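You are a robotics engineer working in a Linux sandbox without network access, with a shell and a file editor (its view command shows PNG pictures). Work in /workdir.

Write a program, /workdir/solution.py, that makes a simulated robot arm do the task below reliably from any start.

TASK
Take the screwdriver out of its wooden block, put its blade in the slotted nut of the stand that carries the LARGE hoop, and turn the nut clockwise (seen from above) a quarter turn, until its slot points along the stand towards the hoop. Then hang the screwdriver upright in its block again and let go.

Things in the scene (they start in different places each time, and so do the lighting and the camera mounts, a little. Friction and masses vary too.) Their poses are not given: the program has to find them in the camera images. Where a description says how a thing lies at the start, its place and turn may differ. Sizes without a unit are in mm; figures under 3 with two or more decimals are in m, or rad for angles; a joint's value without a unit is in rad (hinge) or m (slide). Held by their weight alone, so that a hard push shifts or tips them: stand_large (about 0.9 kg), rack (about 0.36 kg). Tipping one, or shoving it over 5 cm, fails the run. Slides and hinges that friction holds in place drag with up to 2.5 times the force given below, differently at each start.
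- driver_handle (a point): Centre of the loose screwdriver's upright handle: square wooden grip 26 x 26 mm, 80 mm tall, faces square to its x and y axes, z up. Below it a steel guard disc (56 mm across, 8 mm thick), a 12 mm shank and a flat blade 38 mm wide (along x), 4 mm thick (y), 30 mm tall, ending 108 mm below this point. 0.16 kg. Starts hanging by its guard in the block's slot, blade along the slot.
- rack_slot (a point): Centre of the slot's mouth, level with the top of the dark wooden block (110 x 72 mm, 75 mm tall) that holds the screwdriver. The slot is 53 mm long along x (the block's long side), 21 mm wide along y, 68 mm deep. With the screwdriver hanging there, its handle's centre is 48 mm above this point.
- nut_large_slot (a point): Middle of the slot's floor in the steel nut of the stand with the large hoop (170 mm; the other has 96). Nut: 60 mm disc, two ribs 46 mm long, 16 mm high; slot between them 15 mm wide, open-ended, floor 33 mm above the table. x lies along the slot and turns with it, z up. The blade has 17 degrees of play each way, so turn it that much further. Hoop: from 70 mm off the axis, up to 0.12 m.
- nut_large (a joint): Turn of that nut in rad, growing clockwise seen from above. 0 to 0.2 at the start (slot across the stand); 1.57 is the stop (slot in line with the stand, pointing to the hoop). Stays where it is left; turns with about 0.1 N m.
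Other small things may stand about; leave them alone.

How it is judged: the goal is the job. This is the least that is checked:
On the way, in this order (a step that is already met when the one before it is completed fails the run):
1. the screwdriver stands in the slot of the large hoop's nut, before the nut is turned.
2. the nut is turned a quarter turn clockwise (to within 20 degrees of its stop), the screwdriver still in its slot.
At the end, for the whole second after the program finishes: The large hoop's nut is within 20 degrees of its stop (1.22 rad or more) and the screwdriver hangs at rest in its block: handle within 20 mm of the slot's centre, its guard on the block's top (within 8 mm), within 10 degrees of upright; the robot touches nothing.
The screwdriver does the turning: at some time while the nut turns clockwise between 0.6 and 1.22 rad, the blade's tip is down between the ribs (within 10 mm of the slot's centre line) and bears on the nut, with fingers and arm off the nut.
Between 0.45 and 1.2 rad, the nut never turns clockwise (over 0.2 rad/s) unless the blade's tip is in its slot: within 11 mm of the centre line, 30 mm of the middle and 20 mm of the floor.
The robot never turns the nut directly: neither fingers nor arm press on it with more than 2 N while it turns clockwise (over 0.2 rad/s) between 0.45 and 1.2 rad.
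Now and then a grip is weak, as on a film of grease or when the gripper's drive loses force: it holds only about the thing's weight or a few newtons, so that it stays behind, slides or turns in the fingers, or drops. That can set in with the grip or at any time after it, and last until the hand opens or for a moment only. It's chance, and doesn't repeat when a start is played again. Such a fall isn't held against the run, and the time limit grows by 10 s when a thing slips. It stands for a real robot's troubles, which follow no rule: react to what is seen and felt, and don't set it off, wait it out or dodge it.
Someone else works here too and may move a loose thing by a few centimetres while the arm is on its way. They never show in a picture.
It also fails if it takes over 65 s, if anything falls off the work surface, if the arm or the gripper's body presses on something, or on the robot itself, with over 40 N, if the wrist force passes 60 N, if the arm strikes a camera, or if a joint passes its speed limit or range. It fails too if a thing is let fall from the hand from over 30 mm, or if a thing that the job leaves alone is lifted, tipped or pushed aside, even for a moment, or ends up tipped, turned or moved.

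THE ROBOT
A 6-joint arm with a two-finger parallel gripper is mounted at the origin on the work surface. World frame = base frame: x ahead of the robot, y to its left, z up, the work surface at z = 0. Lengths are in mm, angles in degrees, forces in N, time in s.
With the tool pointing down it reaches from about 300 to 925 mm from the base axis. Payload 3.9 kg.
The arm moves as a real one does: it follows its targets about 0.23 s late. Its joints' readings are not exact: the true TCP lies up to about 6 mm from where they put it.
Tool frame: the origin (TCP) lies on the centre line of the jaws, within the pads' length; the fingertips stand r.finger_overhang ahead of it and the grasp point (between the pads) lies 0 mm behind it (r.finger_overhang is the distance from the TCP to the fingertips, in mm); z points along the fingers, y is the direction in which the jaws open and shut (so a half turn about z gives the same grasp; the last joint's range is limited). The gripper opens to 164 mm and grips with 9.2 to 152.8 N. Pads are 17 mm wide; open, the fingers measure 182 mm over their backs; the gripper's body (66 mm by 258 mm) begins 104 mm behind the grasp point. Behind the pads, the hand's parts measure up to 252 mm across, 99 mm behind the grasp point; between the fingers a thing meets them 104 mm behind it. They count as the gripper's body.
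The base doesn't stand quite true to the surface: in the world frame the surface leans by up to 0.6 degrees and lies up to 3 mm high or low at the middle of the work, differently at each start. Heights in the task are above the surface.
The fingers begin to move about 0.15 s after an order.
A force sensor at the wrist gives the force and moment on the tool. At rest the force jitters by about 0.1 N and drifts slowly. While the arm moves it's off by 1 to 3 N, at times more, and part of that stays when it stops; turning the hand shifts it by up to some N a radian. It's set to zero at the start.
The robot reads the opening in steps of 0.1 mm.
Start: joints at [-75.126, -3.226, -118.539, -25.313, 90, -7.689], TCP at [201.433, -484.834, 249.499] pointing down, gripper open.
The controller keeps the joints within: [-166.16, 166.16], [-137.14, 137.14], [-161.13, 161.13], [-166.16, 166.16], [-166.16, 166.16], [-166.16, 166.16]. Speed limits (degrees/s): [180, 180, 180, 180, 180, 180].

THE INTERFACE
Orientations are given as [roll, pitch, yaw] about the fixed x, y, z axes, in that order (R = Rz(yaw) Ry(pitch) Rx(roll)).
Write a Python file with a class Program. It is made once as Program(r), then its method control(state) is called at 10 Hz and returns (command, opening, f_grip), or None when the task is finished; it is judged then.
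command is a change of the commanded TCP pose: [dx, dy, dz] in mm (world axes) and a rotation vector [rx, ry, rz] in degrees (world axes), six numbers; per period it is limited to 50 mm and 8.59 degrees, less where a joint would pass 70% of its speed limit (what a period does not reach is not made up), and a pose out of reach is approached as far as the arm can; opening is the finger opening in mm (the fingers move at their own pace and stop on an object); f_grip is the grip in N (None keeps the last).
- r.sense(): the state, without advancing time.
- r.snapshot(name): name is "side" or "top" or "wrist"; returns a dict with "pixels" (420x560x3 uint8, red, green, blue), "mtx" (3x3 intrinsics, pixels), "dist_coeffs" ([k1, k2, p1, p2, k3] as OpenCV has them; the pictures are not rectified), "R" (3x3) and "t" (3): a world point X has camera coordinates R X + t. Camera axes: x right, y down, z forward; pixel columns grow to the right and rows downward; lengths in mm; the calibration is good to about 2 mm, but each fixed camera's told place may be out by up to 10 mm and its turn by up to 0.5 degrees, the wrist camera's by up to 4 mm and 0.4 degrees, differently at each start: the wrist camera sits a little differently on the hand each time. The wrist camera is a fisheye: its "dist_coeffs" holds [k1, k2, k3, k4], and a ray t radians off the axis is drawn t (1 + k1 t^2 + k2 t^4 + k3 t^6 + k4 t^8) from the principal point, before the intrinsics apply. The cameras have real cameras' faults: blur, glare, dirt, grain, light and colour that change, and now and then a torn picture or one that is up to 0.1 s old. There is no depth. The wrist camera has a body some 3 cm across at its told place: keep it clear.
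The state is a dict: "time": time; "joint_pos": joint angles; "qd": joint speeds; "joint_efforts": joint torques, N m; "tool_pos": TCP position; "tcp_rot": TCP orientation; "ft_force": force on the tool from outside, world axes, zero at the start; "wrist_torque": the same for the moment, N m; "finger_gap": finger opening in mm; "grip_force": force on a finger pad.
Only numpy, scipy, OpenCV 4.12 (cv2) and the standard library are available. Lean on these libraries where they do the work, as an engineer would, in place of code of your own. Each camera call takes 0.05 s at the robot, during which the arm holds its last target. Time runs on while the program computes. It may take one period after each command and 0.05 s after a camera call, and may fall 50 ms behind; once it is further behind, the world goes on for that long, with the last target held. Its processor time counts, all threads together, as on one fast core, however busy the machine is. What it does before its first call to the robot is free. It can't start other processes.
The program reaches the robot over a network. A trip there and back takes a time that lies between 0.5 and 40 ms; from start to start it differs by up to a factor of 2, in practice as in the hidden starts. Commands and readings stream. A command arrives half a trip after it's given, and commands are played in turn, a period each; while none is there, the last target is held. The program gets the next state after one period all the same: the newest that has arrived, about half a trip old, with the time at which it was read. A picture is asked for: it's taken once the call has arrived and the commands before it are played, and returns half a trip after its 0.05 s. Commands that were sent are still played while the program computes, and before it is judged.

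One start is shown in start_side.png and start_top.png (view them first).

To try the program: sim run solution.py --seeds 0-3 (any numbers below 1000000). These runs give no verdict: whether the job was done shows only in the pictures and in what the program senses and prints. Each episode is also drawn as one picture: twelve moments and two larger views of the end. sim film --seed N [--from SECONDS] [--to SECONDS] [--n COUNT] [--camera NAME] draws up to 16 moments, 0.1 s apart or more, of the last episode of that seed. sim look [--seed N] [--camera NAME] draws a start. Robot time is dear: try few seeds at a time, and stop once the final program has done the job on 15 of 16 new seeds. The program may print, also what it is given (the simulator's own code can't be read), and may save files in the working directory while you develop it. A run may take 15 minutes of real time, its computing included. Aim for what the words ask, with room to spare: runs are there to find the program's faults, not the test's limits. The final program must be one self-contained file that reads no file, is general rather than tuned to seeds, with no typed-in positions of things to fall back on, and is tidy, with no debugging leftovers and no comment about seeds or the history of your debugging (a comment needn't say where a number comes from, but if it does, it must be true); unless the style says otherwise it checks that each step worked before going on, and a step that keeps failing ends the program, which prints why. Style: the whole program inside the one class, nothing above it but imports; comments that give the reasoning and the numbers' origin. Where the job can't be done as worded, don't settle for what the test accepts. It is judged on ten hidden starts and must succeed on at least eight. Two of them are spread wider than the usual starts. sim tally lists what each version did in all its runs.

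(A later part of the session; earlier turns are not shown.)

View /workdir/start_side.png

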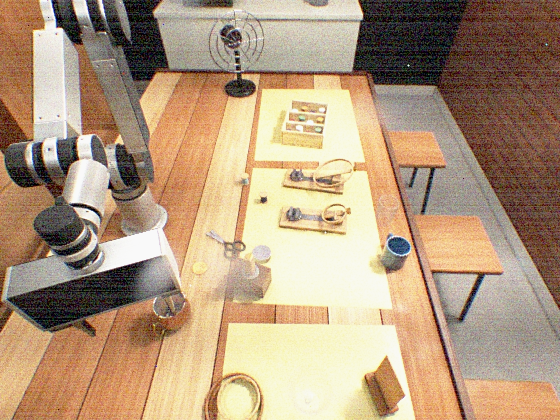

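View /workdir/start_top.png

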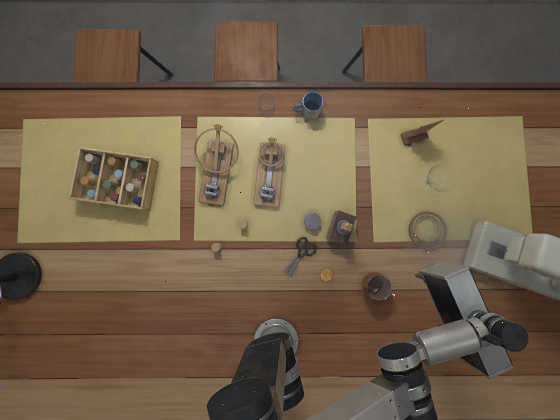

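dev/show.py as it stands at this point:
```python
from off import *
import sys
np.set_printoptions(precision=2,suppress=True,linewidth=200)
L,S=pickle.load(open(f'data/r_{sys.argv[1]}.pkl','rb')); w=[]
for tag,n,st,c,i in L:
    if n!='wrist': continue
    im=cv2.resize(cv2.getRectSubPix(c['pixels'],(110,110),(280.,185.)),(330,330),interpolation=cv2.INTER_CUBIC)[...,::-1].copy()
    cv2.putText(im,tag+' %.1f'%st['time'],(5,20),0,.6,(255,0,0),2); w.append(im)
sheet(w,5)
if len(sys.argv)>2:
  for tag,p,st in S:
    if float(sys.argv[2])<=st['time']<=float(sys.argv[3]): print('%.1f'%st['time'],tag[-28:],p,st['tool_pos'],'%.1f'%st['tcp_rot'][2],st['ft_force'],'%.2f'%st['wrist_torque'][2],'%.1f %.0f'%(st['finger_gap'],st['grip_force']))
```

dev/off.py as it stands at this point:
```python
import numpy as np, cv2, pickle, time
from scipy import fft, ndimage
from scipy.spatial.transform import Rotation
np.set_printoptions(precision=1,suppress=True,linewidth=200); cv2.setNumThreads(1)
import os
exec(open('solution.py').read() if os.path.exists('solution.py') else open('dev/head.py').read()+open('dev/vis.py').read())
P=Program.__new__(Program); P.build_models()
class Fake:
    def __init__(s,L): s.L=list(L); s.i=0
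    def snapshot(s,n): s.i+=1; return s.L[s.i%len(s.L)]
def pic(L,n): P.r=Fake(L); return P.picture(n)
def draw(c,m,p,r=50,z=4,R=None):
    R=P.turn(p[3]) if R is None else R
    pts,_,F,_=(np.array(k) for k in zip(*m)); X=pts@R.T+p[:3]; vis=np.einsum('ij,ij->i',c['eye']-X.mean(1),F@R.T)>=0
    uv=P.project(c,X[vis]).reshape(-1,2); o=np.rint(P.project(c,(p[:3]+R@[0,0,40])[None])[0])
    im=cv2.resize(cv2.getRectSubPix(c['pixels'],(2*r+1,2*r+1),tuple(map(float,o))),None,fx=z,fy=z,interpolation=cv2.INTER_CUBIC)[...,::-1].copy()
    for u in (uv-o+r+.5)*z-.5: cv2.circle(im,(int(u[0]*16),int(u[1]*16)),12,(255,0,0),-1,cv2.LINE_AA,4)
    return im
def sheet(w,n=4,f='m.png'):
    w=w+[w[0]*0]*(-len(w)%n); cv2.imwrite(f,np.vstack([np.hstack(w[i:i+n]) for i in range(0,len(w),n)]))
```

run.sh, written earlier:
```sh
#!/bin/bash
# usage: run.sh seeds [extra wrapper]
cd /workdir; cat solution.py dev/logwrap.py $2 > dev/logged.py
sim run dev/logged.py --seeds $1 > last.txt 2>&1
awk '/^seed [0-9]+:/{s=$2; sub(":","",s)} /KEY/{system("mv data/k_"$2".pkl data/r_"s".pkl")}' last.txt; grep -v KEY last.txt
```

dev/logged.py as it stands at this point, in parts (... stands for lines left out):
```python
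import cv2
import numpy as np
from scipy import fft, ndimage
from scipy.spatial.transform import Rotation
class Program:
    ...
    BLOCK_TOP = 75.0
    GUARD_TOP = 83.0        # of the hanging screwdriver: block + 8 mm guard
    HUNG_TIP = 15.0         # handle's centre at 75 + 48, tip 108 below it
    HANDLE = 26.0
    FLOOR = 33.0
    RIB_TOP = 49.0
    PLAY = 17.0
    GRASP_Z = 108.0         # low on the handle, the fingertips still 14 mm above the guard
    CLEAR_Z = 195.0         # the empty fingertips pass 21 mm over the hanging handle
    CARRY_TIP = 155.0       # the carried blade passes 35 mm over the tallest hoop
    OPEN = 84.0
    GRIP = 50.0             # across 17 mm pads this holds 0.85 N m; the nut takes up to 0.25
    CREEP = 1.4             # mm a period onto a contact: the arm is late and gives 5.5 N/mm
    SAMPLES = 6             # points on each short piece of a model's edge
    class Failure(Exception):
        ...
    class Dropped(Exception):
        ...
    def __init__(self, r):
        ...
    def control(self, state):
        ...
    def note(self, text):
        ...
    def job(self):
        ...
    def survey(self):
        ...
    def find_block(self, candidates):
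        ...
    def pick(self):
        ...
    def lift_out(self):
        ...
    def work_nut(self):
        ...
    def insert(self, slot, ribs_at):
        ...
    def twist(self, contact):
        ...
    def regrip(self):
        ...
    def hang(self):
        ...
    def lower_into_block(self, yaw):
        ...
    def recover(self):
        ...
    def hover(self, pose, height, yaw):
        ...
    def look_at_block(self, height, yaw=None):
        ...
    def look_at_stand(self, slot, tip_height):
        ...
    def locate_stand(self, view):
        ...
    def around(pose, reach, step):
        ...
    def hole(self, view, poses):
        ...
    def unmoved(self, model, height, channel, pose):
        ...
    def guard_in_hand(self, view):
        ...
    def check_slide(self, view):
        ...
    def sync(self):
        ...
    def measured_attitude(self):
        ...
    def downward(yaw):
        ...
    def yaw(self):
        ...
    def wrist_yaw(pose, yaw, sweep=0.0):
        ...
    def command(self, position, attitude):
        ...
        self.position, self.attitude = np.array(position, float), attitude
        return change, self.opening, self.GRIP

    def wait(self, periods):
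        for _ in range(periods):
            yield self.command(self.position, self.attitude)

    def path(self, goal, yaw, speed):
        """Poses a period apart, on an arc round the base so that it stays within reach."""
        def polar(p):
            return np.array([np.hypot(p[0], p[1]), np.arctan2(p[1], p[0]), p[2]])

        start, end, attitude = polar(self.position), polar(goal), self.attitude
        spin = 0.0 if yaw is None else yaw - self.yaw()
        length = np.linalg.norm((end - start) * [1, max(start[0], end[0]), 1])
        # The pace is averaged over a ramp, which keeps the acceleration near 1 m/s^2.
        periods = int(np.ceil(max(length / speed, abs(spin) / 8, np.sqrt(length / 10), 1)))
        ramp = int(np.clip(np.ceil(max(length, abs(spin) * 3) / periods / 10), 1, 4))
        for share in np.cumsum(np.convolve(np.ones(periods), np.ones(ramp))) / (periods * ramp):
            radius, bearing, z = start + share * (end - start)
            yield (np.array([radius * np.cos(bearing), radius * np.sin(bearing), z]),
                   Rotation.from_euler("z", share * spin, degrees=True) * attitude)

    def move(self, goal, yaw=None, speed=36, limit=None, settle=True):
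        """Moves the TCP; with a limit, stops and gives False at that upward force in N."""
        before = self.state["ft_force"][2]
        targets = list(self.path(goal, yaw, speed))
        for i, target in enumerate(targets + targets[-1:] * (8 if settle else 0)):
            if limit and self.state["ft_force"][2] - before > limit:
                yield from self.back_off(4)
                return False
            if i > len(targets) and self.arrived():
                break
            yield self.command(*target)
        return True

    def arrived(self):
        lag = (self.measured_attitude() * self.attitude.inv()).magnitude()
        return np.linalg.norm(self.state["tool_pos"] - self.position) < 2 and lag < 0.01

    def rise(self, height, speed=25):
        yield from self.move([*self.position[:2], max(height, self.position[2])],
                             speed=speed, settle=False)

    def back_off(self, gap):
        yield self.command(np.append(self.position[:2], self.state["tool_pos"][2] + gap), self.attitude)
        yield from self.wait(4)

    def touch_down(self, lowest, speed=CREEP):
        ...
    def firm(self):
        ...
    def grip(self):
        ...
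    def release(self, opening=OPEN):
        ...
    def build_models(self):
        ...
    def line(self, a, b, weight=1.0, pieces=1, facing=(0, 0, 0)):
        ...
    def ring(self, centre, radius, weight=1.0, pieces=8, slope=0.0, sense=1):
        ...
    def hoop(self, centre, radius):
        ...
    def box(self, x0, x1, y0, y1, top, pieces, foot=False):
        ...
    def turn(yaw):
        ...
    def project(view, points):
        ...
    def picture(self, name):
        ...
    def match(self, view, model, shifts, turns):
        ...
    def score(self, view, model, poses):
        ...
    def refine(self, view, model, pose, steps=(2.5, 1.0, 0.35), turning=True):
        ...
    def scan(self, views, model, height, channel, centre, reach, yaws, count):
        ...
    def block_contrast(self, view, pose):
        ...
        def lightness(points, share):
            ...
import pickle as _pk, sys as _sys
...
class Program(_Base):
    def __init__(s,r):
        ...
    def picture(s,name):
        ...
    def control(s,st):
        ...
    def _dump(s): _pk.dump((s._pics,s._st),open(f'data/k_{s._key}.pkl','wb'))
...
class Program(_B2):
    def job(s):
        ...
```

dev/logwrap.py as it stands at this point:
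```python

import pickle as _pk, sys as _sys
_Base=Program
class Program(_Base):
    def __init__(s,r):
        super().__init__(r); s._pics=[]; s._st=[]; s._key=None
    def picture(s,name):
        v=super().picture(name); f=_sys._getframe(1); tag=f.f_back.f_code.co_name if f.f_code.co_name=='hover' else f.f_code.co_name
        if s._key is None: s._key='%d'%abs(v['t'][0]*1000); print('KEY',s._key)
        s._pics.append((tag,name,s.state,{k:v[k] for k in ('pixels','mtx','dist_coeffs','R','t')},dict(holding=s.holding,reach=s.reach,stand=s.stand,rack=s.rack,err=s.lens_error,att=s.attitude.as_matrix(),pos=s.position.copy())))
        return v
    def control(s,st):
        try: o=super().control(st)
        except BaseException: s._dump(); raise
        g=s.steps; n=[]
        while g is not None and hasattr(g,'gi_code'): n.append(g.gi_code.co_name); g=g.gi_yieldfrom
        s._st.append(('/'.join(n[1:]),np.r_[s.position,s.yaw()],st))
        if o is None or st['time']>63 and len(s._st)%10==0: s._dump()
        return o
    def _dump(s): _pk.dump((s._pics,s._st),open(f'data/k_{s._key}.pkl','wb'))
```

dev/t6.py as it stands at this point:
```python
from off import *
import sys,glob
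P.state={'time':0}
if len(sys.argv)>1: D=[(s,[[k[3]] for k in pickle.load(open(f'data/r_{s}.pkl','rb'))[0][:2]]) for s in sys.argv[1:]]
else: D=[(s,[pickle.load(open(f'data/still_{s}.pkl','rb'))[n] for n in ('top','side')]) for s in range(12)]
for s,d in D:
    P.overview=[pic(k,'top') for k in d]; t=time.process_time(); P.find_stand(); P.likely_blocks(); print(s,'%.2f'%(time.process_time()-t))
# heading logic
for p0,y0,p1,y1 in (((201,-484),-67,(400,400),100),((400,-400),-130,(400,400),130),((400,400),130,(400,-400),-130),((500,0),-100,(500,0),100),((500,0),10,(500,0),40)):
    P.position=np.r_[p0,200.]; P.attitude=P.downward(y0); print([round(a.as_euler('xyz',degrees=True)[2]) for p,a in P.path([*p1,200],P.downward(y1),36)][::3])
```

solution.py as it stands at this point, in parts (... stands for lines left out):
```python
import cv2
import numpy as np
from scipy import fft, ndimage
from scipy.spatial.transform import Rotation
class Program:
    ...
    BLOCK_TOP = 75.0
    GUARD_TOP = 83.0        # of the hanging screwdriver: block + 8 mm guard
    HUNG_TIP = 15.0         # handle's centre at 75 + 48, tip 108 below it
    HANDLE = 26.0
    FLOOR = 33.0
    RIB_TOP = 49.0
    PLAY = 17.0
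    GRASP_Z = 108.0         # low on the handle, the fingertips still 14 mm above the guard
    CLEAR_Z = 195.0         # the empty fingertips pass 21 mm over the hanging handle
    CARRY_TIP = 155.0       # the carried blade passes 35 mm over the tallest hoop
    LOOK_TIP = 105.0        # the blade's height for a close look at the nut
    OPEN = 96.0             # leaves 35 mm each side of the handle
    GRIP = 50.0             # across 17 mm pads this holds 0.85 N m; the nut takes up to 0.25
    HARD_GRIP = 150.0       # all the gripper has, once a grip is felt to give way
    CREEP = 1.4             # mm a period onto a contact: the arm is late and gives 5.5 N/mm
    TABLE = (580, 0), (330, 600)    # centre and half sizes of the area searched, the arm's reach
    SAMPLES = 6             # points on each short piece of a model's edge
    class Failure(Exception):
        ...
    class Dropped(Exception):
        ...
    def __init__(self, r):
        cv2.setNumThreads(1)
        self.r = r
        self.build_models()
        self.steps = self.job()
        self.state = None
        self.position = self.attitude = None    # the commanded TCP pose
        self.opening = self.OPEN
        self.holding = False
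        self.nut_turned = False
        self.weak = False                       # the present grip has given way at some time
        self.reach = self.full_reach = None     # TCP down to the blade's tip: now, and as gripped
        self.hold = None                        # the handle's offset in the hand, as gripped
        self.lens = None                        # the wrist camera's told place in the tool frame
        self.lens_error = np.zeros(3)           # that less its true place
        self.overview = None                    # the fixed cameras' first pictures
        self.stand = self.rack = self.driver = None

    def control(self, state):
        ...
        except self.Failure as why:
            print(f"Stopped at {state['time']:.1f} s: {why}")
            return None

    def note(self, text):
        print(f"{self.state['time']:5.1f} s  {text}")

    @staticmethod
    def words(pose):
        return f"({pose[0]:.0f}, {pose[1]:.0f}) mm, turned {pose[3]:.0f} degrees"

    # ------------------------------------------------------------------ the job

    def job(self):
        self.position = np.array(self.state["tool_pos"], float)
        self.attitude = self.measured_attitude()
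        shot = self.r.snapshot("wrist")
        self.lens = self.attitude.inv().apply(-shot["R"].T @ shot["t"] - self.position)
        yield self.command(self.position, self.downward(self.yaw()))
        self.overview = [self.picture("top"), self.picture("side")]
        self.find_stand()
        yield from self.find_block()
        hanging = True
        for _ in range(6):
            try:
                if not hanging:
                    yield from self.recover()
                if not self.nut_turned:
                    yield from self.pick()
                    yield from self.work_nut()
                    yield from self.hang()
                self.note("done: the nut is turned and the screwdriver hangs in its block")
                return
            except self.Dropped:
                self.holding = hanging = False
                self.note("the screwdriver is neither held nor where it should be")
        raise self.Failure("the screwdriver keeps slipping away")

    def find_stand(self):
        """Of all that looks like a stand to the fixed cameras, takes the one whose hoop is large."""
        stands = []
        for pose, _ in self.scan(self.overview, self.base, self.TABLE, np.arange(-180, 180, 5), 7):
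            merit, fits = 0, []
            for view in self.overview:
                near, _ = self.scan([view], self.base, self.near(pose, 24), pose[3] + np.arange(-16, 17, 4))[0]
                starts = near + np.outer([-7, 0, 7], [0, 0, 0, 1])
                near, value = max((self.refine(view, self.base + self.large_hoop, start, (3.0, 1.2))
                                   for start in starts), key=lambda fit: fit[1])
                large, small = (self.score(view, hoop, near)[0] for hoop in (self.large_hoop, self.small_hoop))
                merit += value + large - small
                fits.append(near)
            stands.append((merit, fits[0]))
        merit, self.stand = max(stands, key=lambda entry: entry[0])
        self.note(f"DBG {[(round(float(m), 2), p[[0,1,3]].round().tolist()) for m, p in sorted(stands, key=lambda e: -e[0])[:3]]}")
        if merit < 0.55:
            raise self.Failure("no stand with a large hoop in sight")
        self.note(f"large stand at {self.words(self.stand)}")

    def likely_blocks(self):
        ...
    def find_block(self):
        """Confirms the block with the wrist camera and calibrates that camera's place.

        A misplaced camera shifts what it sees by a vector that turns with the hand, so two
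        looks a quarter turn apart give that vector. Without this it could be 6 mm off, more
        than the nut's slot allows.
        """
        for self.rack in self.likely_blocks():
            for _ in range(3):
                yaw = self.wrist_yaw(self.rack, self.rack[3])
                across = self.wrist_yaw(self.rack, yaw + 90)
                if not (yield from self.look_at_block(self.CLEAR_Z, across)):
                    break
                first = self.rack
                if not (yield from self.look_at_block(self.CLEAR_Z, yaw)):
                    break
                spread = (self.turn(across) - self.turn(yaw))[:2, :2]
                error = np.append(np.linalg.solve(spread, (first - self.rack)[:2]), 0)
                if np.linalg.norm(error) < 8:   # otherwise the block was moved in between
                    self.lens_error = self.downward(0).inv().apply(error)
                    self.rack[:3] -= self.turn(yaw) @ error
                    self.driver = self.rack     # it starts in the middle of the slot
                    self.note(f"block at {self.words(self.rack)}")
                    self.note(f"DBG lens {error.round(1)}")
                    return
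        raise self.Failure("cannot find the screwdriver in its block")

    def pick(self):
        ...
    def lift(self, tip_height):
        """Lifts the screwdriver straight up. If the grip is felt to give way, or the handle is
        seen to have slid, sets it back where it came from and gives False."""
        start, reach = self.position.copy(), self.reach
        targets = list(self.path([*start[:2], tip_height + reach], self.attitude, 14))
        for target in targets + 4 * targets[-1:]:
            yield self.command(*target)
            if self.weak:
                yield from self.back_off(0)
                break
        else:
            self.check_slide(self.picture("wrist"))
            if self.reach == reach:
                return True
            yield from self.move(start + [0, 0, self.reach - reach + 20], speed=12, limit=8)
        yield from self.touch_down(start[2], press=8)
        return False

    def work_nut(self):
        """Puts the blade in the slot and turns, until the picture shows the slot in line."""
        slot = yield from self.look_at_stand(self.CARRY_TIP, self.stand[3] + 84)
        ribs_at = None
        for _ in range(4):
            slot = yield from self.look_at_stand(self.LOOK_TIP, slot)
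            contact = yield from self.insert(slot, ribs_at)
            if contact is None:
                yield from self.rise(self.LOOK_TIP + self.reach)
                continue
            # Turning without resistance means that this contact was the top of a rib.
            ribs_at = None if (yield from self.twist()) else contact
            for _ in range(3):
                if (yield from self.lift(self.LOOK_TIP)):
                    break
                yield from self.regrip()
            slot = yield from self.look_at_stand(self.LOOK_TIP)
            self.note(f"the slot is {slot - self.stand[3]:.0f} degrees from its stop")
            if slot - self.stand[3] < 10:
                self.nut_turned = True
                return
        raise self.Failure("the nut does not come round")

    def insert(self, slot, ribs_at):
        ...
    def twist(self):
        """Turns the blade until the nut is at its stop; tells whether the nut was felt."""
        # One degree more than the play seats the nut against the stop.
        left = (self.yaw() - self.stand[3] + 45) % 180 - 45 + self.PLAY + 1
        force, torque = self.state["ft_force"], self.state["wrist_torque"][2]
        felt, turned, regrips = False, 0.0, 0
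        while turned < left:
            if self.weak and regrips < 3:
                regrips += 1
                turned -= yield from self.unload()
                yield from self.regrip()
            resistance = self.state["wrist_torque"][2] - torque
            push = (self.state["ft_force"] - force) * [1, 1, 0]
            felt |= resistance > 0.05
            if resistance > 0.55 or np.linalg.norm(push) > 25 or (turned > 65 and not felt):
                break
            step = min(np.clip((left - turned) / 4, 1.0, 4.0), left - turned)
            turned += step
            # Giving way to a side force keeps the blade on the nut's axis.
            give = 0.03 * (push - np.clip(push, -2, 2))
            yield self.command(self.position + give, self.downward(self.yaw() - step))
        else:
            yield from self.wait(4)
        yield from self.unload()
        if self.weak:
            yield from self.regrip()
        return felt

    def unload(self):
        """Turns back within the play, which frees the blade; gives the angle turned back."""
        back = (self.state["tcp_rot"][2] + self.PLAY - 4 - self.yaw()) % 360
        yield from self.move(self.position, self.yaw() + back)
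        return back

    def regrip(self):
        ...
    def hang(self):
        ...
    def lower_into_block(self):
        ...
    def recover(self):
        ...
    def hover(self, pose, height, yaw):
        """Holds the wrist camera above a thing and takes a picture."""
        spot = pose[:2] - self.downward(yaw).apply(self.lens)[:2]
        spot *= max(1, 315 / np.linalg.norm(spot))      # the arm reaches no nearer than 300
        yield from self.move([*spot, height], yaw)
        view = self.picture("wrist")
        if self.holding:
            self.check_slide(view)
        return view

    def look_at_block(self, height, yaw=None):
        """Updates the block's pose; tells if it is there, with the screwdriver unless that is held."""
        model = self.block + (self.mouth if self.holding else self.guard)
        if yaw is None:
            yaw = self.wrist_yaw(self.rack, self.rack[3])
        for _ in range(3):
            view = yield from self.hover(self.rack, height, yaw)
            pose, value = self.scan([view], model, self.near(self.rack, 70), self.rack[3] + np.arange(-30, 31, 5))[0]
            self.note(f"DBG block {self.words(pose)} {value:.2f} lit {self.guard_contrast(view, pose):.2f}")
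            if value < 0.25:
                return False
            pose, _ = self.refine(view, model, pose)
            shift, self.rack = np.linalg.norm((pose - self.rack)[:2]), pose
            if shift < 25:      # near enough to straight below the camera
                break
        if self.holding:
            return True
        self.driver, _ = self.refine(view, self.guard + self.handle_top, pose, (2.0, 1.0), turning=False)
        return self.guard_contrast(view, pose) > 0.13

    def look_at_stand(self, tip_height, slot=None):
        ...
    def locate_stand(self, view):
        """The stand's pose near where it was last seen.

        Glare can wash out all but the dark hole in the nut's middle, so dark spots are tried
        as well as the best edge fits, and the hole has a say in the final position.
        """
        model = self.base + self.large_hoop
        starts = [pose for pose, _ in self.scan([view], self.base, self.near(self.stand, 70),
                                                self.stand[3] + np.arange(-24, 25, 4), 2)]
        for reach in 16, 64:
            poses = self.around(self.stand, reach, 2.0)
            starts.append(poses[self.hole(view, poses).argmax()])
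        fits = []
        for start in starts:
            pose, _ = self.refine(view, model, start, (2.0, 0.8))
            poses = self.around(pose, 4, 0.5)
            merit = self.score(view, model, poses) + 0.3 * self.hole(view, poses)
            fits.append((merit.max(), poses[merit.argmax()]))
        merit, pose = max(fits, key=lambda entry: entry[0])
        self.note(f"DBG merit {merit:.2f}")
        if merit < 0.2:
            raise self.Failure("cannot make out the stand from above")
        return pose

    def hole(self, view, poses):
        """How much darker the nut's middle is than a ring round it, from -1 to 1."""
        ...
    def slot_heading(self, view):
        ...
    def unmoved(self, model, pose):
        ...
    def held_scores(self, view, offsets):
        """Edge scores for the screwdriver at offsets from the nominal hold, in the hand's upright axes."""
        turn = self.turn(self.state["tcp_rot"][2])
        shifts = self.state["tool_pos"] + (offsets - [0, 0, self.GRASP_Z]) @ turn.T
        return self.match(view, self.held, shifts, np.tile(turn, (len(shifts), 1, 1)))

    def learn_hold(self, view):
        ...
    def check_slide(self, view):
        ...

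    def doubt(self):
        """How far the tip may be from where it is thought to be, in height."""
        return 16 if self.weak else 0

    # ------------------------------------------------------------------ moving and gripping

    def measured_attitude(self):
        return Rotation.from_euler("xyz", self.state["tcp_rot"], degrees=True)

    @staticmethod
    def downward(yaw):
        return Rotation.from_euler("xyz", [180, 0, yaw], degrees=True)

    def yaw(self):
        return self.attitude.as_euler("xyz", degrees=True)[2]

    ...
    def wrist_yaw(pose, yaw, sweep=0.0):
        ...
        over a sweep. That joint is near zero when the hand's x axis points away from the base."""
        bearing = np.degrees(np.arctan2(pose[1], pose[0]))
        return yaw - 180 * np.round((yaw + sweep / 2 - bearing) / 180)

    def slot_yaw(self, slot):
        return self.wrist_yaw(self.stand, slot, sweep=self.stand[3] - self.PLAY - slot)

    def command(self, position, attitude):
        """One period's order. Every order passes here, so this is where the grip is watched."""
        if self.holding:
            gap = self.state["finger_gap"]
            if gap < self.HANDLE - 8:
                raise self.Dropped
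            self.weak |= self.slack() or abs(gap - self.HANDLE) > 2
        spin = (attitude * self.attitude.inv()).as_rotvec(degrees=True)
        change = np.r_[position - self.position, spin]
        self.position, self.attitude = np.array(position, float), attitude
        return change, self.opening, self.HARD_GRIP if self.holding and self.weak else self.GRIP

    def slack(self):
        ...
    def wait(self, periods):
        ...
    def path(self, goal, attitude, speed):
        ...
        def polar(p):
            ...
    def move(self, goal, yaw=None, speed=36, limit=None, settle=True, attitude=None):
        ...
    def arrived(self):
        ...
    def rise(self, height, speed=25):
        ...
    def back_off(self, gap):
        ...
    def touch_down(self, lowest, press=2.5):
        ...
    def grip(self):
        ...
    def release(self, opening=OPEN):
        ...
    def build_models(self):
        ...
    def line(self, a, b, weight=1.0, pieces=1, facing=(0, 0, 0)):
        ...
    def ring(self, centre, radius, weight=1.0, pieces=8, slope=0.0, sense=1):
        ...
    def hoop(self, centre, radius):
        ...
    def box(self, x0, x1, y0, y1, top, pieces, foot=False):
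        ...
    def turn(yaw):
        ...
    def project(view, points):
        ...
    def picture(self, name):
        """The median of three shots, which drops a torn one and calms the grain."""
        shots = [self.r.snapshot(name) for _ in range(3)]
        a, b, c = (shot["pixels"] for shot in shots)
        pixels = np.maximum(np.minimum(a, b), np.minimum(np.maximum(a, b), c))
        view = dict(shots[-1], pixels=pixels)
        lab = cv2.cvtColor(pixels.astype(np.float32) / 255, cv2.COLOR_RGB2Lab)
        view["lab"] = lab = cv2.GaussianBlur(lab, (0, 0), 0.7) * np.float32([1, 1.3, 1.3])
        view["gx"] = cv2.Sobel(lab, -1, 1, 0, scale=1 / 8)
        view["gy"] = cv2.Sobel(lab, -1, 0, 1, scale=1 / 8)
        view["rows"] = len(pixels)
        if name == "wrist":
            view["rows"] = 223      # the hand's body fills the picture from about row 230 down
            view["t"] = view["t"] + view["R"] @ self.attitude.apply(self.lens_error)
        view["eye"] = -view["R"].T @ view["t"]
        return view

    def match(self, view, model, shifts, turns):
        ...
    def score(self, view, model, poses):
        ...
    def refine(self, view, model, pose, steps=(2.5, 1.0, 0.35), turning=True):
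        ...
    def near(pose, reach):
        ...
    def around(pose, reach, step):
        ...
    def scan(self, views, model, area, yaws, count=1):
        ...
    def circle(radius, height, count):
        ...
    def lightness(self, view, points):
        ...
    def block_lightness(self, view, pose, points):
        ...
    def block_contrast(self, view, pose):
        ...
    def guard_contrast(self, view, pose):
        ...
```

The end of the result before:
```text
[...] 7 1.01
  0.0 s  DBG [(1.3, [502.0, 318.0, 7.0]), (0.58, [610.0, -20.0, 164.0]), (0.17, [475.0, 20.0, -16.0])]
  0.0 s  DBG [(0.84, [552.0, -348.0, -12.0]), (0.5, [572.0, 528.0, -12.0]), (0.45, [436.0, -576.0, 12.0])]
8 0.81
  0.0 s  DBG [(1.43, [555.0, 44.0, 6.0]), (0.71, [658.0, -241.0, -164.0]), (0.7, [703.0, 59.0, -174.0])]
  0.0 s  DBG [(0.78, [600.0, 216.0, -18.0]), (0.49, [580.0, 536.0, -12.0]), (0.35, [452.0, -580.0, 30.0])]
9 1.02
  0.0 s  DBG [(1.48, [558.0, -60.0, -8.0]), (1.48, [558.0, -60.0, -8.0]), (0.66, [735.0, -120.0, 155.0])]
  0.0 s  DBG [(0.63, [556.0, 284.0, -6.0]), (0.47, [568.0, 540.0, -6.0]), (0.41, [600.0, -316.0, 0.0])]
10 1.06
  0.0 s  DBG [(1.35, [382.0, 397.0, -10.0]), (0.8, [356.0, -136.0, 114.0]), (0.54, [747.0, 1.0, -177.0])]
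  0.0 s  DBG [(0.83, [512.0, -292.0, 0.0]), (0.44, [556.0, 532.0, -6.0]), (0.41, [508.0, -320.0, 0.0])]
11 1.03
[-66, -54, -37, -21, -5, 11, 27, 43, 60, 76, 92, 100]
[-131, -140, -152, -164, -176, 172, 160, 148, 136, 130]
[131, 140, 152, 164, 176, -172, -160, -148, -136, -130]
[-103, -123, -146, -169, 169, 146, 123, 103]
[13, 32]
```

```bash
cd /workdir; python3 - <<'E'
import re
s=open('solution.py').read()
def rep(a,b,n=1):
    global s
    assert s.count(a)>=1,a
    s=s.replace(a,b)
def cut(a,b,new=''):
    global s
    i=s.index(a); j=s.index(b,i); s=s[:i]+new+s[j:]
rep("self.position = self.attitude = None    # the commanded TCP pose","self.position = self.yaw = None         # the commanded TCP pose; the hand always points down")
cut('        self.attitude = self.measured_attitude()','        self.overview = [','''        self.yaw = self.state["tcp_rot"][2]
        shot = self.r.snapshot("wrist")
        self.lens = (-shot["R"].T @ shot["t"] - self.position) @ self.turn(self.yaw)
''')
rep("self.lens_error = self.downward(0).inv().apply(error)","self.lens_error = error")
rep("self.attitude.apply(self.lens_error)","self.turn(self.yaw) @ self.lens_error")
rep("self.downward(yaw).apply(self.lens)[:2]","(self.turn(yaw) @ self.lens)[:2]")
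rep("self.downward(self.yaw() - step)","self.yaw - step")
rep("told place in the tool frame","told place in the hand's upright axes")
cut("    def measured_attitude","    @staticmethod\n    def wrist_yaw")
cut("    def command(","        if self.holding:\n            gap",'''    def command(self, position, yaw):
        """One period's order. Every order passes here, so this is where the grip is watched."""
''')
cut("        spin = (attitude * self.attitude.inv())","        return change,",'''        change = np.r_[position - self.position, 0, 0, yaw - self.yaw]
        self.position, self.yaw = np.array(position, float), yaw
''')
cut("    def path(","    def rise(",'''    def path(self, goal, yaw, speed):
        """Poses a period apart, on an arc round the base so that they stay within reach."""
        start, end = (np.array([np.hypot(p[0], p[1]), np.arctan2(p[1], p[0]), p[2], heading])
                      for p, heading in ((self.position, self.yaw), (goal, yaw)))
        length = np.linalg.norm((end - start) * [1, max(start[0], end[0]), 1, 0])
        # Both the hand's turn and the last joint's stay under the controller's limits, since
        # what a period does not reach would be lost.
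        angle = max(abs(yaw - self.yaw), abs(yaw - self.yaw - np.degrees(end[1] - start[1])) * 0.75)
        # An even pace smoothed over a short ramp keeps the acceleration near 1 m/s^2.
        periods = int(np.ceil(max(length / speed, angle / 8, np.sqrt(length / 10), 1)))
        ramp = int(np.clip(np.ceil(max(length, 3 * angle) / periods / 10), 1, 4))
        shares = np.cumsum(np.convolve(np.ones(periods), np.ones(ramp))) / (periods * ramp)
        return [(np.array([radius * np.cos(bearing), radius * np.sin(bearing), z]), heading)
                for radius, bearing, z, heading in start + np.outer(shares, end - start)]

    def move(self, goal, yaw=None, speed=36, limit=None, settle=True):
        """Moves the TCP at up to speed mm a period. With a limit, stops at that upward force
        in N and gives False."""
        before = self.state["ft_force"][2]
        targets = self.path(goal, self.yaw if yaw is None else yaw, speed)
        for i, target in enumerate(targets + targets[-1:] * (8 if settle else 0)):
            if limit and self.state["ft_force"][2] - before > limit:
                yield from self.back_off(4)
                return False
            if i > len(targets) and self.arrived():
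                break
            yield self.command(*target)
        return True

    def lag(self):
        """Degrees by which the hand's true yaw is anticlockwise of the commanded one."""
        return (self.state["tcp_rot"][2] - self.yaw + 180) % 360 - 180

    def arrived(self):
        return np.linalg.norm(self.state["tool_pos"] - self.position) < 2 and abs(self.lag()) < 0.6

''')
rep('''back = (self.state["tcp_rot"][2] + self.PLAY - 4 - self.yaw()) % 360''',"back = self.lag() + self.PLAY - 4")
rep("list(self.path([*start[:2], tip_height + reach], self.attitude, 14))","self.path([*start[:2], tip_height + reach], self.yaw, 14)")
rep("self.yaw()","self.yaw"); rep("self.attitude","self.yaw")
rep('turn = self.turn(self.state["tcp_rot"][2])','turn = self.turn(self.yaw)')
rep("merit < 0.55","merit < 0.85")
open('solution.py','w').write(s)
s=open('dev/logwrap.py').read().replace(",att=s.attitude.as_matrix()","").replace("s.yaw()","s.yaw"); open('dev/logwrap.py','w').write(s)
E
cat >> dev/run.sh <<'E'
python3 dev/grips.py $(grep -oP '^seed \K[0-9]+(?=:)' last.txt)
E
cat > dev/grips.py <<'E'
import pickle,sys,itertools
for s in sys.argv[1:]:
    try: L,S=pickle.load(open(f'data/r_{s}.pkl','rb'))
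    except Exception: continue
    g=[(round(st['grip_force']/6)*6,st['time']) for _,_,st in S if 20<st['finger_gap']<33 and st['grip_force']>.5]
    print('grip',s,[(k,round(next(v)[1],1)) for k,v in itertools.groupby(g,lambda a:a[0])],'max tq %.2f'%max(st['wrist_torque'][2] for _,_,st in S))
E
dev/run.sh 0; dev/run.sh 12-14 
```

```text
seed 0: stopped at 65.00 s: out of time (65.0 s, 1.68 s of it while the program computed)
  peaks (forces smoothed over 0.04 s; joint_speed as a share of its limit): {'wrist_N': 24.55, 'joint_speed': 0.59}
  printed:
      0.0 s  DBG [(1.46, [487.0, 119.0, -12.0]), (0.71, [441.0, -161.0, 94.0]), (0.69, [703.0, -226.0, -165.0])]
      0.0 s  large stand at (487, 119) mm, turned -12 degrees
      0.0 s  DBG [(0.57, [440.0, 352.0, -24.0]), (0.45, [580.0, 536.0, -12.0]), (0.39, [432.0, -564.0, 12.0])]
      5.2 s  DBG block (432, 348) mm, turned -24 degrees 0.60 lit 0.25
      7.2 s  DBG block (431, 351) mm, turned -23 degrees 0.56 lit 0.18
      7.2 s  block at (436, 351) mm, turned -22 degrees
      7.2 s  DBG lens [-3.7 -1.1  0. ]
      9.1 s  DBG unmoved [-1.   0.   0.  -0.6] 0.56 0.56
     12.0 s  DBG slide 0 0.48 0.48
     14.0 s  DBG slide 56 0.11 0.06
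     14.0 s  DBG merit 0.38
     14.0 s  DBG stand [484.6 123.4   0.  -12.5] slot 85
     15.1 s  DBG slide 60 0.20 0.14
     15.1 s  DBG merit 0.44
     15.1 s  DBG stand [484.7 123.1   0.  -11.9] slot 85
     16.8 s  DBG unmoved [ 45.  -27.    0.   14.2] 0.21 0.19
     19.9 s  DBG unmoved [-55.   43.    0.    0.4] 0.17 0.22
     19.9 s  blade down, -1.5 mm above the expected floor
     25.4 s  DBG slide 0 0.46 0.46
     26.4 s  DBG slide 0 0.42 0.42
     26.4 s  DBG merit 0.33
     26.4 s  DBG stand [485.9 127.1   0.  -14.3] slot 15
     26.4 s  the slot is 15 degrees from its stop
     27.4 s  DBG slide 0 0.46 0.46
     27.4 s  DBG merit 0.31
     27.4 s  DBG stand [486.4 126.4   0.  -14.3] slot 8
     29.1 s  DBG unmoved [ 46. -10.   0.  -0.] 0.16 0.22
     32.2 s  DBG unmoved [ 36.  -12.    0.   -0.6] 0.19 0.26
     32.2 s  blade down, -1.6 mm above the expected floor
     35.8 s  DBG slide 0 0.47 0.47
     36.9 s  DBG slide 0 0.41 0.41
     36.9 s  DBG merit 0.31
     36.9 s  DBG stand [485.7 128.9   0.  -14.3] slot 16
     36.9 s  the slot is 16 degrees from its stop
     38.0 s  DBG slide 0 0.45 0.45
     38.0 s  DBG merit 0.30
     38.0 s  DBG stand [487.3 130.2   0.  -16. ] slot -3
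     39.8 s  DBG unmoved [ 0.  -6.   0.   2.4] 0.24 0.23
     41.6 s  DBG unmoved [35.  -9.   0.  -0.6] 0.16 0.24
     41.6 s  blade down, 16.0 mm above the expected floor
     43.5 s  DBG unmoved [ 34. -12.   0.   0.] 0.18 0.26
     43.5 s  blade down, 16.0 mm above the expected floor
     45.5 s  DBG unmoved [ 43.  -11.    0.    1.8] 0.14 0.22
     45.5 s  blade down, 15.9 mm above the expected floor
     47.4 s  DBG unmoved [ 34.  -14.    0.    0.6] 0.18 0.24
     47.4 s  blade down, 16.0 mm above the expected floor
     50.7 s  DBG slide 0 0.44 0.44
     51.8 s  DBG slide 0 0.41 0.41
     51.8 s  DBG merit 0.31
     51.8 s  DBG stand [487.1 132.9   0.  -16. ] slot 25
     51.8 s  the slot is 25 degrees from its stop
     53.0 s  DBG slide 0 0.51 0.51
     53.0 s  DBG merit 0.29
     53.0 s  DBG stand [488.4 133.9   0.  -16.9] slot -1
     54.9 s  DBG unmoved [ 0.  -8.   0.   1.8] 0.25 0.24
     56.8 s  DBG unmoved [ 0.  -6.   0.   0.6] 0.26 0.25
     56.8 s  blade down, 16.1 mm above the expected floor
     58.6 s  DBG unmoved [ 1.  -3.   0.  -0.6] 0.26 0.26
     58.6 s  blade down, 16.0 mm above the expected floor
     60.6 s  DBG unmoved [ 41.  -17.    0.    0.6] 0.16 0.23
     60.6 s  blade down, 16.0 mm above the expected floor
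     62.5 s  DBG unmoved [ 42.  -1.   0. -11.] 0.15 0.25
     62.5 s  blade down, 16.0 mm above the expected floor
seed 0 drawn, picture: /workdir/pics/film_28_0.png
1 run
grip 0 [(48, 10.0)] max tq 0.20
seed 12: ran (37.65 s, 1.43 s of it while the program computed)
  peaks (forces smoothed over 0.04 s; joint_speed as a share of its limit): {'wrist_N': 15.45, 'joint_speed': 0.58}
  printed:
      0.0 s  DBG [(1.41, [600.0, 126.0, -7.0]), (1.4, [600.0, 126.0, -7.0]), (1.4, [600.0, 126.0, -7.0])]
      0.0 s  large stand at (600, 126) mm, turned -7 degrees
      0.0 s  DBG [(0.94, [512.0, 364.0, 0.0]), (0.41, [508.0, 336.0, 0.0]), (0.38, [428.0, -556.0, 0.0])]
      5.2 s  DBG block (512, 364) mm, turned 5 degrees 0.80 lit 0.53
      7.2 s  DBG block (512, 364) mm, turned 2 degrees 0.79 lit 0.57
      7.2 s  block at (511, 363) mm, turned 2 degrees
      7.2 s  DBG lens [ 0.8 -0.2  0. ]
      9.2 s  DBG unmoved [ 1.  -1.   0.   1.2] 0.62 0.63
     12.1 s  DBG slide 0 0.58 0.58
     13.9 s  DBG slide 0 0.60 0.60
     13.9 s  DBG merit 0.68
     13.9 s  DBG stand [603.2 123.4   0.   -6.7] slot 79
     14.9 s  DBG slide 0 0.60 0.60
     14.9 s  DBG merit 0.69
     14.9 s  DBG stand [603.5 123.1   0.   -6.7] slot 78
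     16.6 s  DBG unmoved [-2.   0.   0.  -0.6] 0.42 0.42
     19.5 s  DBG unmoved [ 0.  -2.   0.   0.6] 0.43 0.44
     19.5 s  blade down, 1.6 mm above the expected floor
     24.7 s  DBG slide 0 0.51 0.51
     25.8 s  DBG slide 0 0.62 0.62
     25.8 s  DBG merit 0.70
     25.8 s  DBG stand [603.  124.3   0.   -6.7] slot -1
     25.8 s  the slot is -1 degrees from its stop
     27.9 s  DBG slide 0 0.60 0.60
     27.9 s  DBG block (511, 363) mm, turned 2 degrees 0.74 lit -0.42
     34.3 s  DBG seat -0.0
     36.2 s  DBG block (512, 365) mm, turned 3 degrees 0.79 lit 0.60
     36.2 s  done: the nut is turned and the screwdriver hangs in its block
seed 13: ran (39.65 s, 1.68 s of it while the program computed)
  peaks (forces smoothed over 0.04 s; joint_speed as a share of its limit): {'wrist_N': 15.03, 'joint_speed': 0.55}; upsets: ['stand_large was moved 32 mm at 4.3 s']
  printed:
      0.0 s  DBG [(1.46, [612.0, 142.0, -6.0]), (1.46, [612.0, 142.0, -6.0]), (0.77, [612.0, -264.0, -177.0])]
      0.0 s  large stand at (612, 142) mm, turned -6 degrees
      0.0 s  DBG [(0.59, [596.0, 372.0, 12.0]), (0.47, [668.0, 400.0, -90.0]), (0.41, [564.0, 608.0, -90.0])]
      5.7 s  DBG block (592, 368) mm, turned 17 degrees 0.72 lit 0.55
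      7.6 s  DBG block (587, 364) mm, turned 15 degrees 0.73 lit 0.63
      7.6 s  block at (588, 367) mm, turned 14 degrees
      7.6 s  DBG lens [ 0.4 -3.4  0. ]
      9.6 s  DBG unmoved [ 0.  -1.   0.  -1.2] 0.60 0.60
     12.5 s  DBG slide 8 0.52 0.52
     14.3 s  DBG slide 0 0.60 0.60
     14.3 s  DBG merit 0.60
     15.4 s  DBG slide 0 0.62 0.62
     15.4 s  DBG merit 0.61
     15.4 s  DBG stand [586.6 110.1   0.   -5.4] slot 84
     16.5 s  DBG slide 0 0.62 0.62
     16.5 s  DBG merit 0.63
     16.5 s  DBG stand [586.6 110.4   0.   -5.8] slot 85
     18.1 s  DBG unmoved [-1.  2.  0. -0.] 0.39 0.39
     21.2 s  DBG unmoved [2.  0.  0.  0.6] 0.40 0.40
     21.2 s  blade down, -1.1 mm above the expected floor
     26.7 s  DBG slide 0 0.59 0.59
     27.8 s  DBG slide 0 0.64 0.64
     27.8 s  DBG merit 0.70
     27.8 s  DBG stand [585.8 112.4   0.   -5.8] slot -2
     27.8 s  the slot is -2 degrees from its stop
     29.9 s  DBG slide 0 0.58 0.58
     29.9 s  DBG block (588, 367) mm, turned 14 degrees 0.71 lit -0.46
     36.3 s  DBG seat -0.0
     38.2 s  DBG block (589, 366) mm, turned 14 degrees 0.75 lit 0.60
     38.2 s  done: the nut is turned and the screwdriver hangs in its block
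seed 14: ran (40.48 s, 1.81 s of it while the program computed)
  peaks (forces smoothed over 0.04 s; joint_speed as a share of its limit): {'wrist_N': 11.32, 'joint_speed': 0.45}
  printed:
      0.0 s  DBG [(1.41, [623.0, -285.0, 8.0]), (0.52, [400.0, -153.0, -90.0]), (0.51, [664.0, 570.0, 81.0])]
      0.0 s  large stand at (623, -285) mm, turned 8 degrees
      0.0 s  DBG [(0.75, [604.0, 328.0, -18.0]), (0.43, [820.0, -224.0, -12.0]), (0.4, [424.0, -568.0, 12.0])]
      5.7 s  DBG block (604, 320) mm, turned -18 degrees 0.73 lit 0.33
      7.7 s  DBG block (600, 322) mm, turned -19 degrees 0.71 lit 0.50
      7.7 s  block at (603, 324) mm, turned -19 degrees
      7.7 s  DBG lens [-1.4 -1.3  0. ]
      9.6 s  DBG unmoved [ 0. -1.  0.  0.] 0.58 0.58
     12.5 s  DBG slide 4 0.61 0.60
     15.5 s  DBG slide 0 0.50 0.50
     15.5 s  DBG merit 0.61
     15.5 s  DBG stand [ 624.5 -292.     0.     9.6] slot 77
     16.6 s  DBG slide 0 0.54 0.54
     16.6 s  DBG merit 0.62
     16.6 s  DBG stand [ 624.7 -290.8    0.     8.9] slot 78
     18.2 s  DBG unmoved [ 0. -3.  0. -0.] 0.44 0.44
     21.0 s  DBG unmoved [ 0.  -2.   0.  -0.6] 0.43 0.43
     21.0 s  blade down, 2.4 mm above the expected floor
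     26.2 s  DBG slide 4 0.52 0.52
     27.3 s  DBG slide 0 0.63 0.63
     27.3 s  DBG merit 0.66
     27.3 s  DBG stand [ 625.4 -290.5    0.     8.9] slot -2
     27.3 s  the slot is -2 degrees from its stop
     30.7 s  DBG slide 0 0.64 0.64
     30.7 s  DBG block (603, 324) mm, turned -19 degrees 0.61 lit -0.24
     37.1 s  DBG seat 0.0
     39.0 s  DBG block (604, 325) mm, turned -19 degrees 0.73 lit 0.51
     39.0 s  done: the nut is turned and the screwdriver hangs in its block
seed 12 drawn, picture: /workdir/pics/film_31_12.png
seed 13 drawn, picture: /workdir/pics/film_31_13.png
seed 14 drawn, picture: /workdir/pics/film_31_14.png
3 run
grip 12 [(48, 10.1)] max tq 0.13
grip 13 [(48, 10.5)] max tq 0.16
grip 14 [(48, 10.5)] max tq 0.15
```

```bash
cd /workdir; python3 dev/show.py 0 22.5 24.3; python3 -c "
import cv2; a=cv2.imread('m.png'); cv2.imwrite('m.png',(255*(a[330:1320]/255.)**3).astype('u1'))"
```

View /workdir/m.png

```text
22.6 work_nut/twist [484.71 123.12 125.73 -25.13] [484.72 122.52 126.04] -17.2 [-1.74 -0.01 -1.2 ] 0.15 25.8 50
22.7 work_nut/twist [484.71 123.12 125.73 -26.32] [484.77 122.53 126.07] -20.1 [-2.13  0.16 -1.22] 0.17 25.8 50
22.8 work_nut/twist [484.71 123.12 125.73 -27.32] [484.73 122.52 126.02] -22.5 [-1.98  0.35 -0.91] 0.14 25.8 50
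22.9 work_nut/twist [484.71 123.13 125.73 -28.32] [484.72 122.54 126.02] -24.3 [-1.4   0.85 -1.33] 0.15 25.8 50
23.0 work_nut/twist [484.71 123.14 125.73 -29.32] [484.71 122.5  126.02] -25.7 [-2.27  0.58 -1.4 ] 0.16 25.8 50
23.1 work_nut/twist [484.71 123.14 125.73 -29.88] [484.75 122.55 126.07] -26.9 [-2.05 -0.26 -0.81] 0.15 25.8 50
23.2 work_nut/twist/wait [484.71 123.14 125.73 -29.88] [484.73 122.59 126.06] -28.0 [-1.62  0.35 -1.84] 0.16 25.8 50
23.3 work_nut/twist/wait [484.71 123.14 125.73 -29.88] [484.69 122.65 126.06] -28.9 [-1.6   0.36 -1.9 ] 0.15 25.8 50
23.4 work_nut/twist/wait [484.71 123.14 125.73 -29.88] [484.71 122.67 126.07] -29.4 [-1.16  0.43 -2.25] 0.16 25.8 50
23.5 work_nut/twist/wait [484.71 123.14 125.73 -29.88] [484.72 122.72 126.1 ] -29.7 [-1.12  0.32 -2.26] 0.15 25.8 50
23.6 work_nut/twist/unload/move [484.71 123.14 125.73 -26.61] [484.69 122.75 126.08] -29.8 [-0.82  0.31 -2.35] 0.15 25.8 50
23.7 work_nut/twist/unload/move [484.71 123.14 125.73 -20.07] [484.71 122.72 126.09] -29.8 [-0.94  0.2  -2.52] 0.15 25.8 50
23.8 work_nut/twist/unload/move [484.71 123.14 125.73 -16.8 ] [484.72 122.75 126.12] -28.8 [-0.83  0.54 -1.36] -0.01 25.8 50
23.9 work_nut/twist/unload/move [484.71 123.14 125.73 -16.8 ] [484.72 122.73 126.13] -25.6 [-0.35  0.37 -1.58] -0.00 25.8 50
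24.0 work_nut/twist/unload/move [484.71 123.14 125.73 -16.8 ] [484.73 122.76 126.14] -21.8 [-0.1   0.04 -1.87] 0.03 25.8 50
24.1 work_nut/twist/unload/move [484.71 123.14 125.73 -16.8 ] [484.75 122.76 126.16] -19.2 [-0.95  0.13 -2.3 ] 0.00 25.8 50
24.2 work_nut/twist/unload/move [484.71 123.14 125.73 -16.8 ] [484.77 122.74 126.18] -17.9 [-0.75  0.07 -1.48] 0.01 25.8 50
24.3 work_nut/lift [484.71 123.14 131.8  -16.8 ] [484.8  122.77 126.22] -17.3 [-0.36 -0.14 -1.53] 0.00 25.8 50
```

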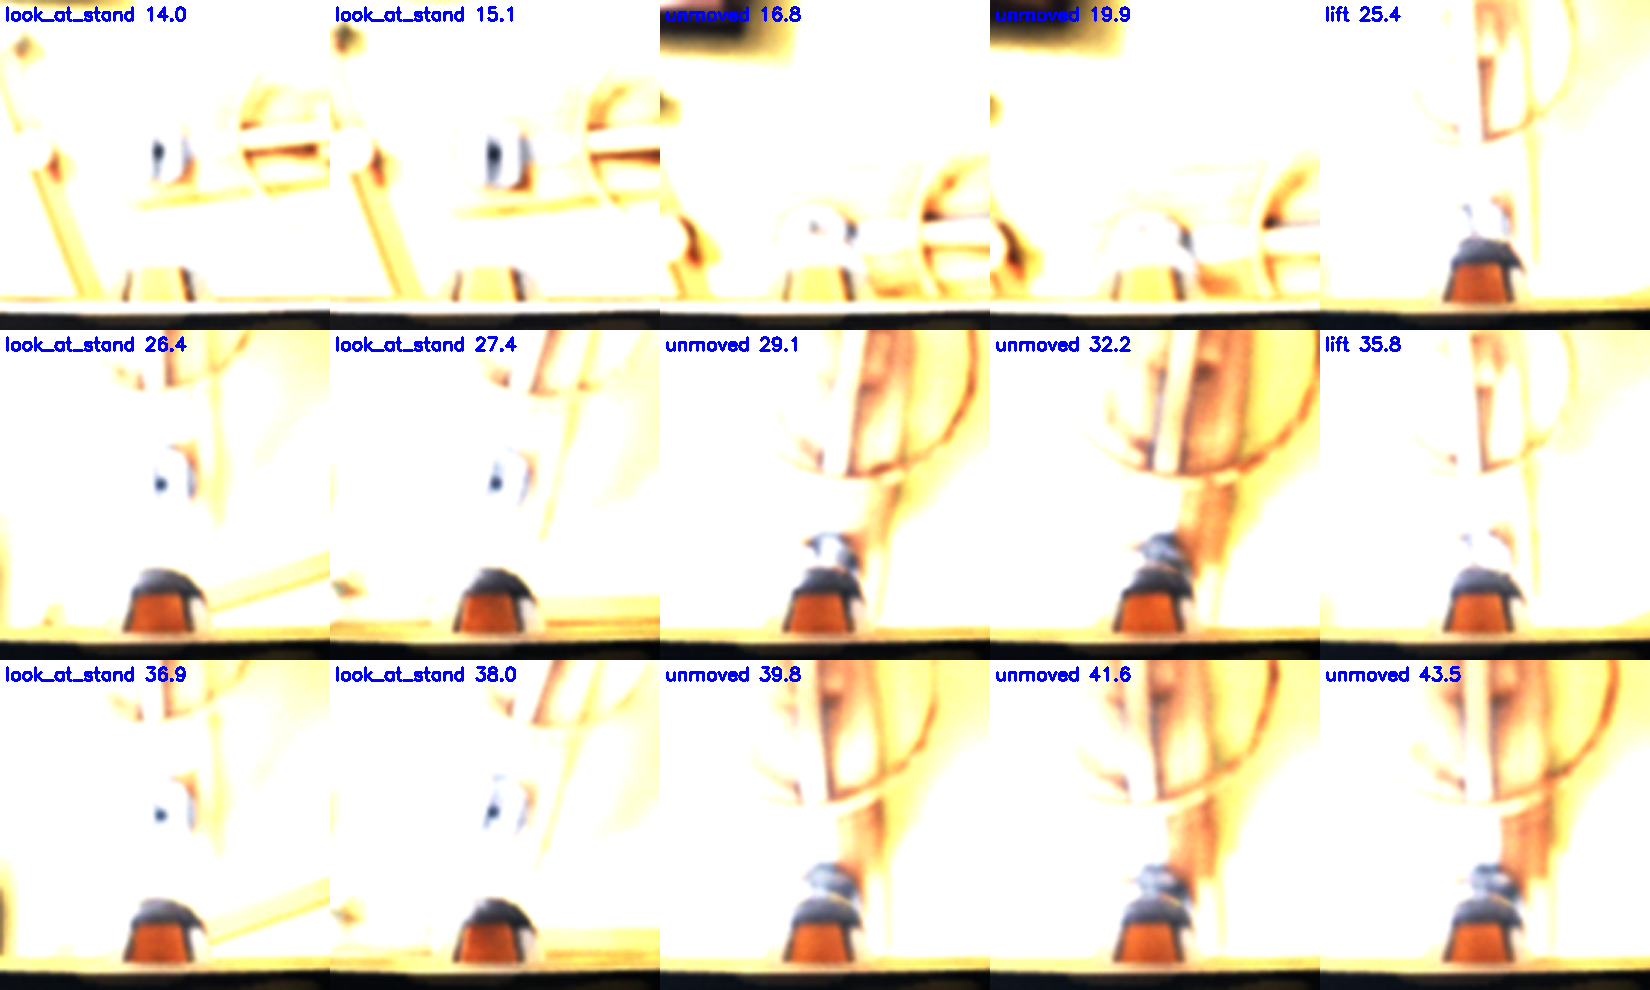

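```bash
cd /workdir; python3 - <<'E'
s=open('solution.py').read()
def rep(a,b):
    global s
    assert s.count(a)==1,a
    s=s.replace(a,b)
rep('''            # Turning without resistance means that this contact was the top of a rib.
            ribs_at = None if (yield from self.twist()) else contact
''','''            felt, finished = yield from self.twist()
            ribs_at = None if felt else contact     # no resistance: that was the top of a rib
''')
rep('''            self.note(f"the slot is {slot - self.stand[3]:.0f} degrees from its stop")
            if slot - self.stand[3] < 10:
''','''            self.note(f"the slot looks {slot - self.stand[3]:.0f} degrees short of its stop")
            # A turn that was felt to its end is overruled only by a plain sight to the contrary,
            # since glare can all but hide the ribs.
            if slot - self.stand[3] < (35 if finished else 10):
''')
rep('''tells whether the nut was felt."""''','''tells whether the nut was felt at all,
        and whether it was still felt at the very end of the turn."""''')
rep('''        yield from self.unload()
        if self.weak:
            yield from self.regrip()
        return felt
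''','''        finished = turned > left - 3 and resistance > 0.05 and not self.weak
        yield from self.unload()
        if self.weak:
            yield from self.regrip()
        return felt, finished
''')
rep('''        if merit < 0.2:
            raise self.Failure("cannot make out the stand from above")
''','''        if merit < 0.2:
            raise self.Failure("cannot make out the stand from above")
        if self.score(view, model, pose)[0] < 0.25:     # too few edges to trust: go by the hole
            poses = self.around(np.append(pose[:3], self.stand[3]), 6, 0.5)
            pose = poses[self.hole(view, poses).argmax()]
''')
open('solution.py','w').write(s)
E
cat > dev/t7.py <<'E'
from off import *
import sys
P.state={'time':0}; P.note=lambda t:None
for s in sys.argv[1:]:
    L,S=pickle.load(open(f'data/r_{s}.pkl','rb')); P.yaw=0; P.lens_error=np.zeros(3); P.stand=L[2][4]['stand']; o=[]
    for tag,n,st,c,i in L:
        if tag!='look_at_stand': continue
        v=pic([c],'wrist'); P.stand=p=P.locate_stand(v); q=P.around(p,6,.5); h=P.hole(v,q)
        o.append('%s e%.2f h%.2f %s %d|'%(p[[0,1,3]],P.score(v,P.base+P.large_hoop,p)[0],h.max(),(q[h.argmax()]-p)[:2],P.slot_heading(v)-p[3]))
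    print(s,*o)
E
python3 dev/t7.py 0 1 2 3 4 5 6 7 8 12 13 14
```

```text
0 [482.1 121.4 -12. ] e0.17 h0.64 [0. 0.] 83| [483.9 121.6 -12. ] e0.21 h0.69 [0. 0.] 85| [484.4 126.6 -12. ] e0.14 h0.60 [0. 0.] 14| [485.5 126.3 -12. ] e0.13 h0.60 [0. 0.] 5| [485.7 129.8 -12. ] e0.13 h0.57 [0. 0.] 17| [485.8 130.5 -12. ] e0.11 h0.60 [0. 0.] -8| [486.8 133.7 -12. ] e0.11 h0.55 [0. 0.] 23| [486.6 134.5 -12. ] e0.08 h0.59 [0. 0.] -7|
1 [ 572.  -358.6   11.4] e0.42 h0.57 [0.  0.5] 84| [ 571.2 -356.6   10.2] e0.43 h0.61 [-0.5 -1.5] 84| [ 570.4 -355.1   10.2] e0.46 h0.65 [ 0.  -0.5] 0|
2 [376.5 319.5  -8.9] e0.45 h0.52 [-1.5  0. ] 81| [393.7 310.3  -8.9] e0.46 h0.53 [-0.5 -1. ] 81| [394.  315.1  -8.7] e0.48 h0.59 [-1.  0.] -2|
3 [ 458.  -347.     2.6] e0.42 h0.57 [0.  0.5] 84| [ 458.3 -346.5    2.6] e0.42 h0.58 [0.5 0.5] 82| [ 458.3 -347.3    2.6] e0.44 h0.62 [0.5 0. ] 82| [ 459.5 -346.1    1.9] e0.45 h0.67 [-0.5 -0.5] -1|
4 [581.  363.5  -8.7] e0.47 h0.61 [0.5 0.5] 78| [581.5 363.8  -9.2] e0.46 h0.65 [ 0.5 -0.5] 79| [581.2 364.5  -9.2] e0.48 h0.66 [ 0.  -0.5] 1|
5 [593.  -64.8  -4.5] e0.44 h0.56 [0. 0.] 82| [593.  -64.8  -5. ] e0.45 h0.59 [-0.5  0. ] 81| [593.  -64.1  -5.7] e0.49 h0.66 [0. 0.] -1|
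6 [445.5  29.7  -2.9] e0.34 h0.30 [-0.5  3. ] 80| [448.7  30.   -3.4] e0.36 h0.27 [-2.  -4.5] 81| [447.9  30.7  -4.6] e0.37 h0.28 [ 0.  -0.5] 0|
7 [668.2 -32.2  -5.3] e0.41 h0.63 [0. 1.] 79| [668.2 -32.2  -5.8] e0.43 h0.65 [-0.5  0.5] 80| [668.6 -30.2  -7.7] e0.46 h0.63 [-0.5  1. ] 4|
8 [502.5 330.5   7.1] e0.42 h0.60 [0.5 0.5] 82| [502.5 329.8   7.1] e0.42 h0.63 [0.  0.5] 81| [511.3 342.6   7.1] e0.41 h0.63 [0. 0.] 82| [511.3 343.1   7.1] e0.42 h0.62 [0. 0.] 81| [511.3 343.1   6.6] e0.49 h0.72 [-1.5 -0.5] -1|
12 [603.2 123.4  -6.7] e0.48 h0.65 [-0.5  0.5] 79| [603.5 123.1  -6.7] e0.49 h0.69 [0.  0.5] 78| [603.  124.3  -6.7] e0.48 h0.72 [-1.  0.] -1|
13 [586.3 110.6  -5.4] e0.43 h0.58 [-1. -1.] 85| [586.6 110.1  -5.4] e0.43 h0.58 [ 0. -1.] 84| [586.6 110.4  -5.8] e0.45 h0.63 [ 0. -1.] 85| [585.8 112.4  -5.8] e0.49 h0.71 [-0.5  0. ] -2|
14 [ 624.5 -292.     9.6] e0.43 h0.62 [0.  0.5] 77| [ 624.7 -290.8    8.9] e0.42 h0.65 [0.5 0.5] 78| [ 625.4 -290.5    8.9] e0.46 h0.65 [-1.  -0.5] -2|
```

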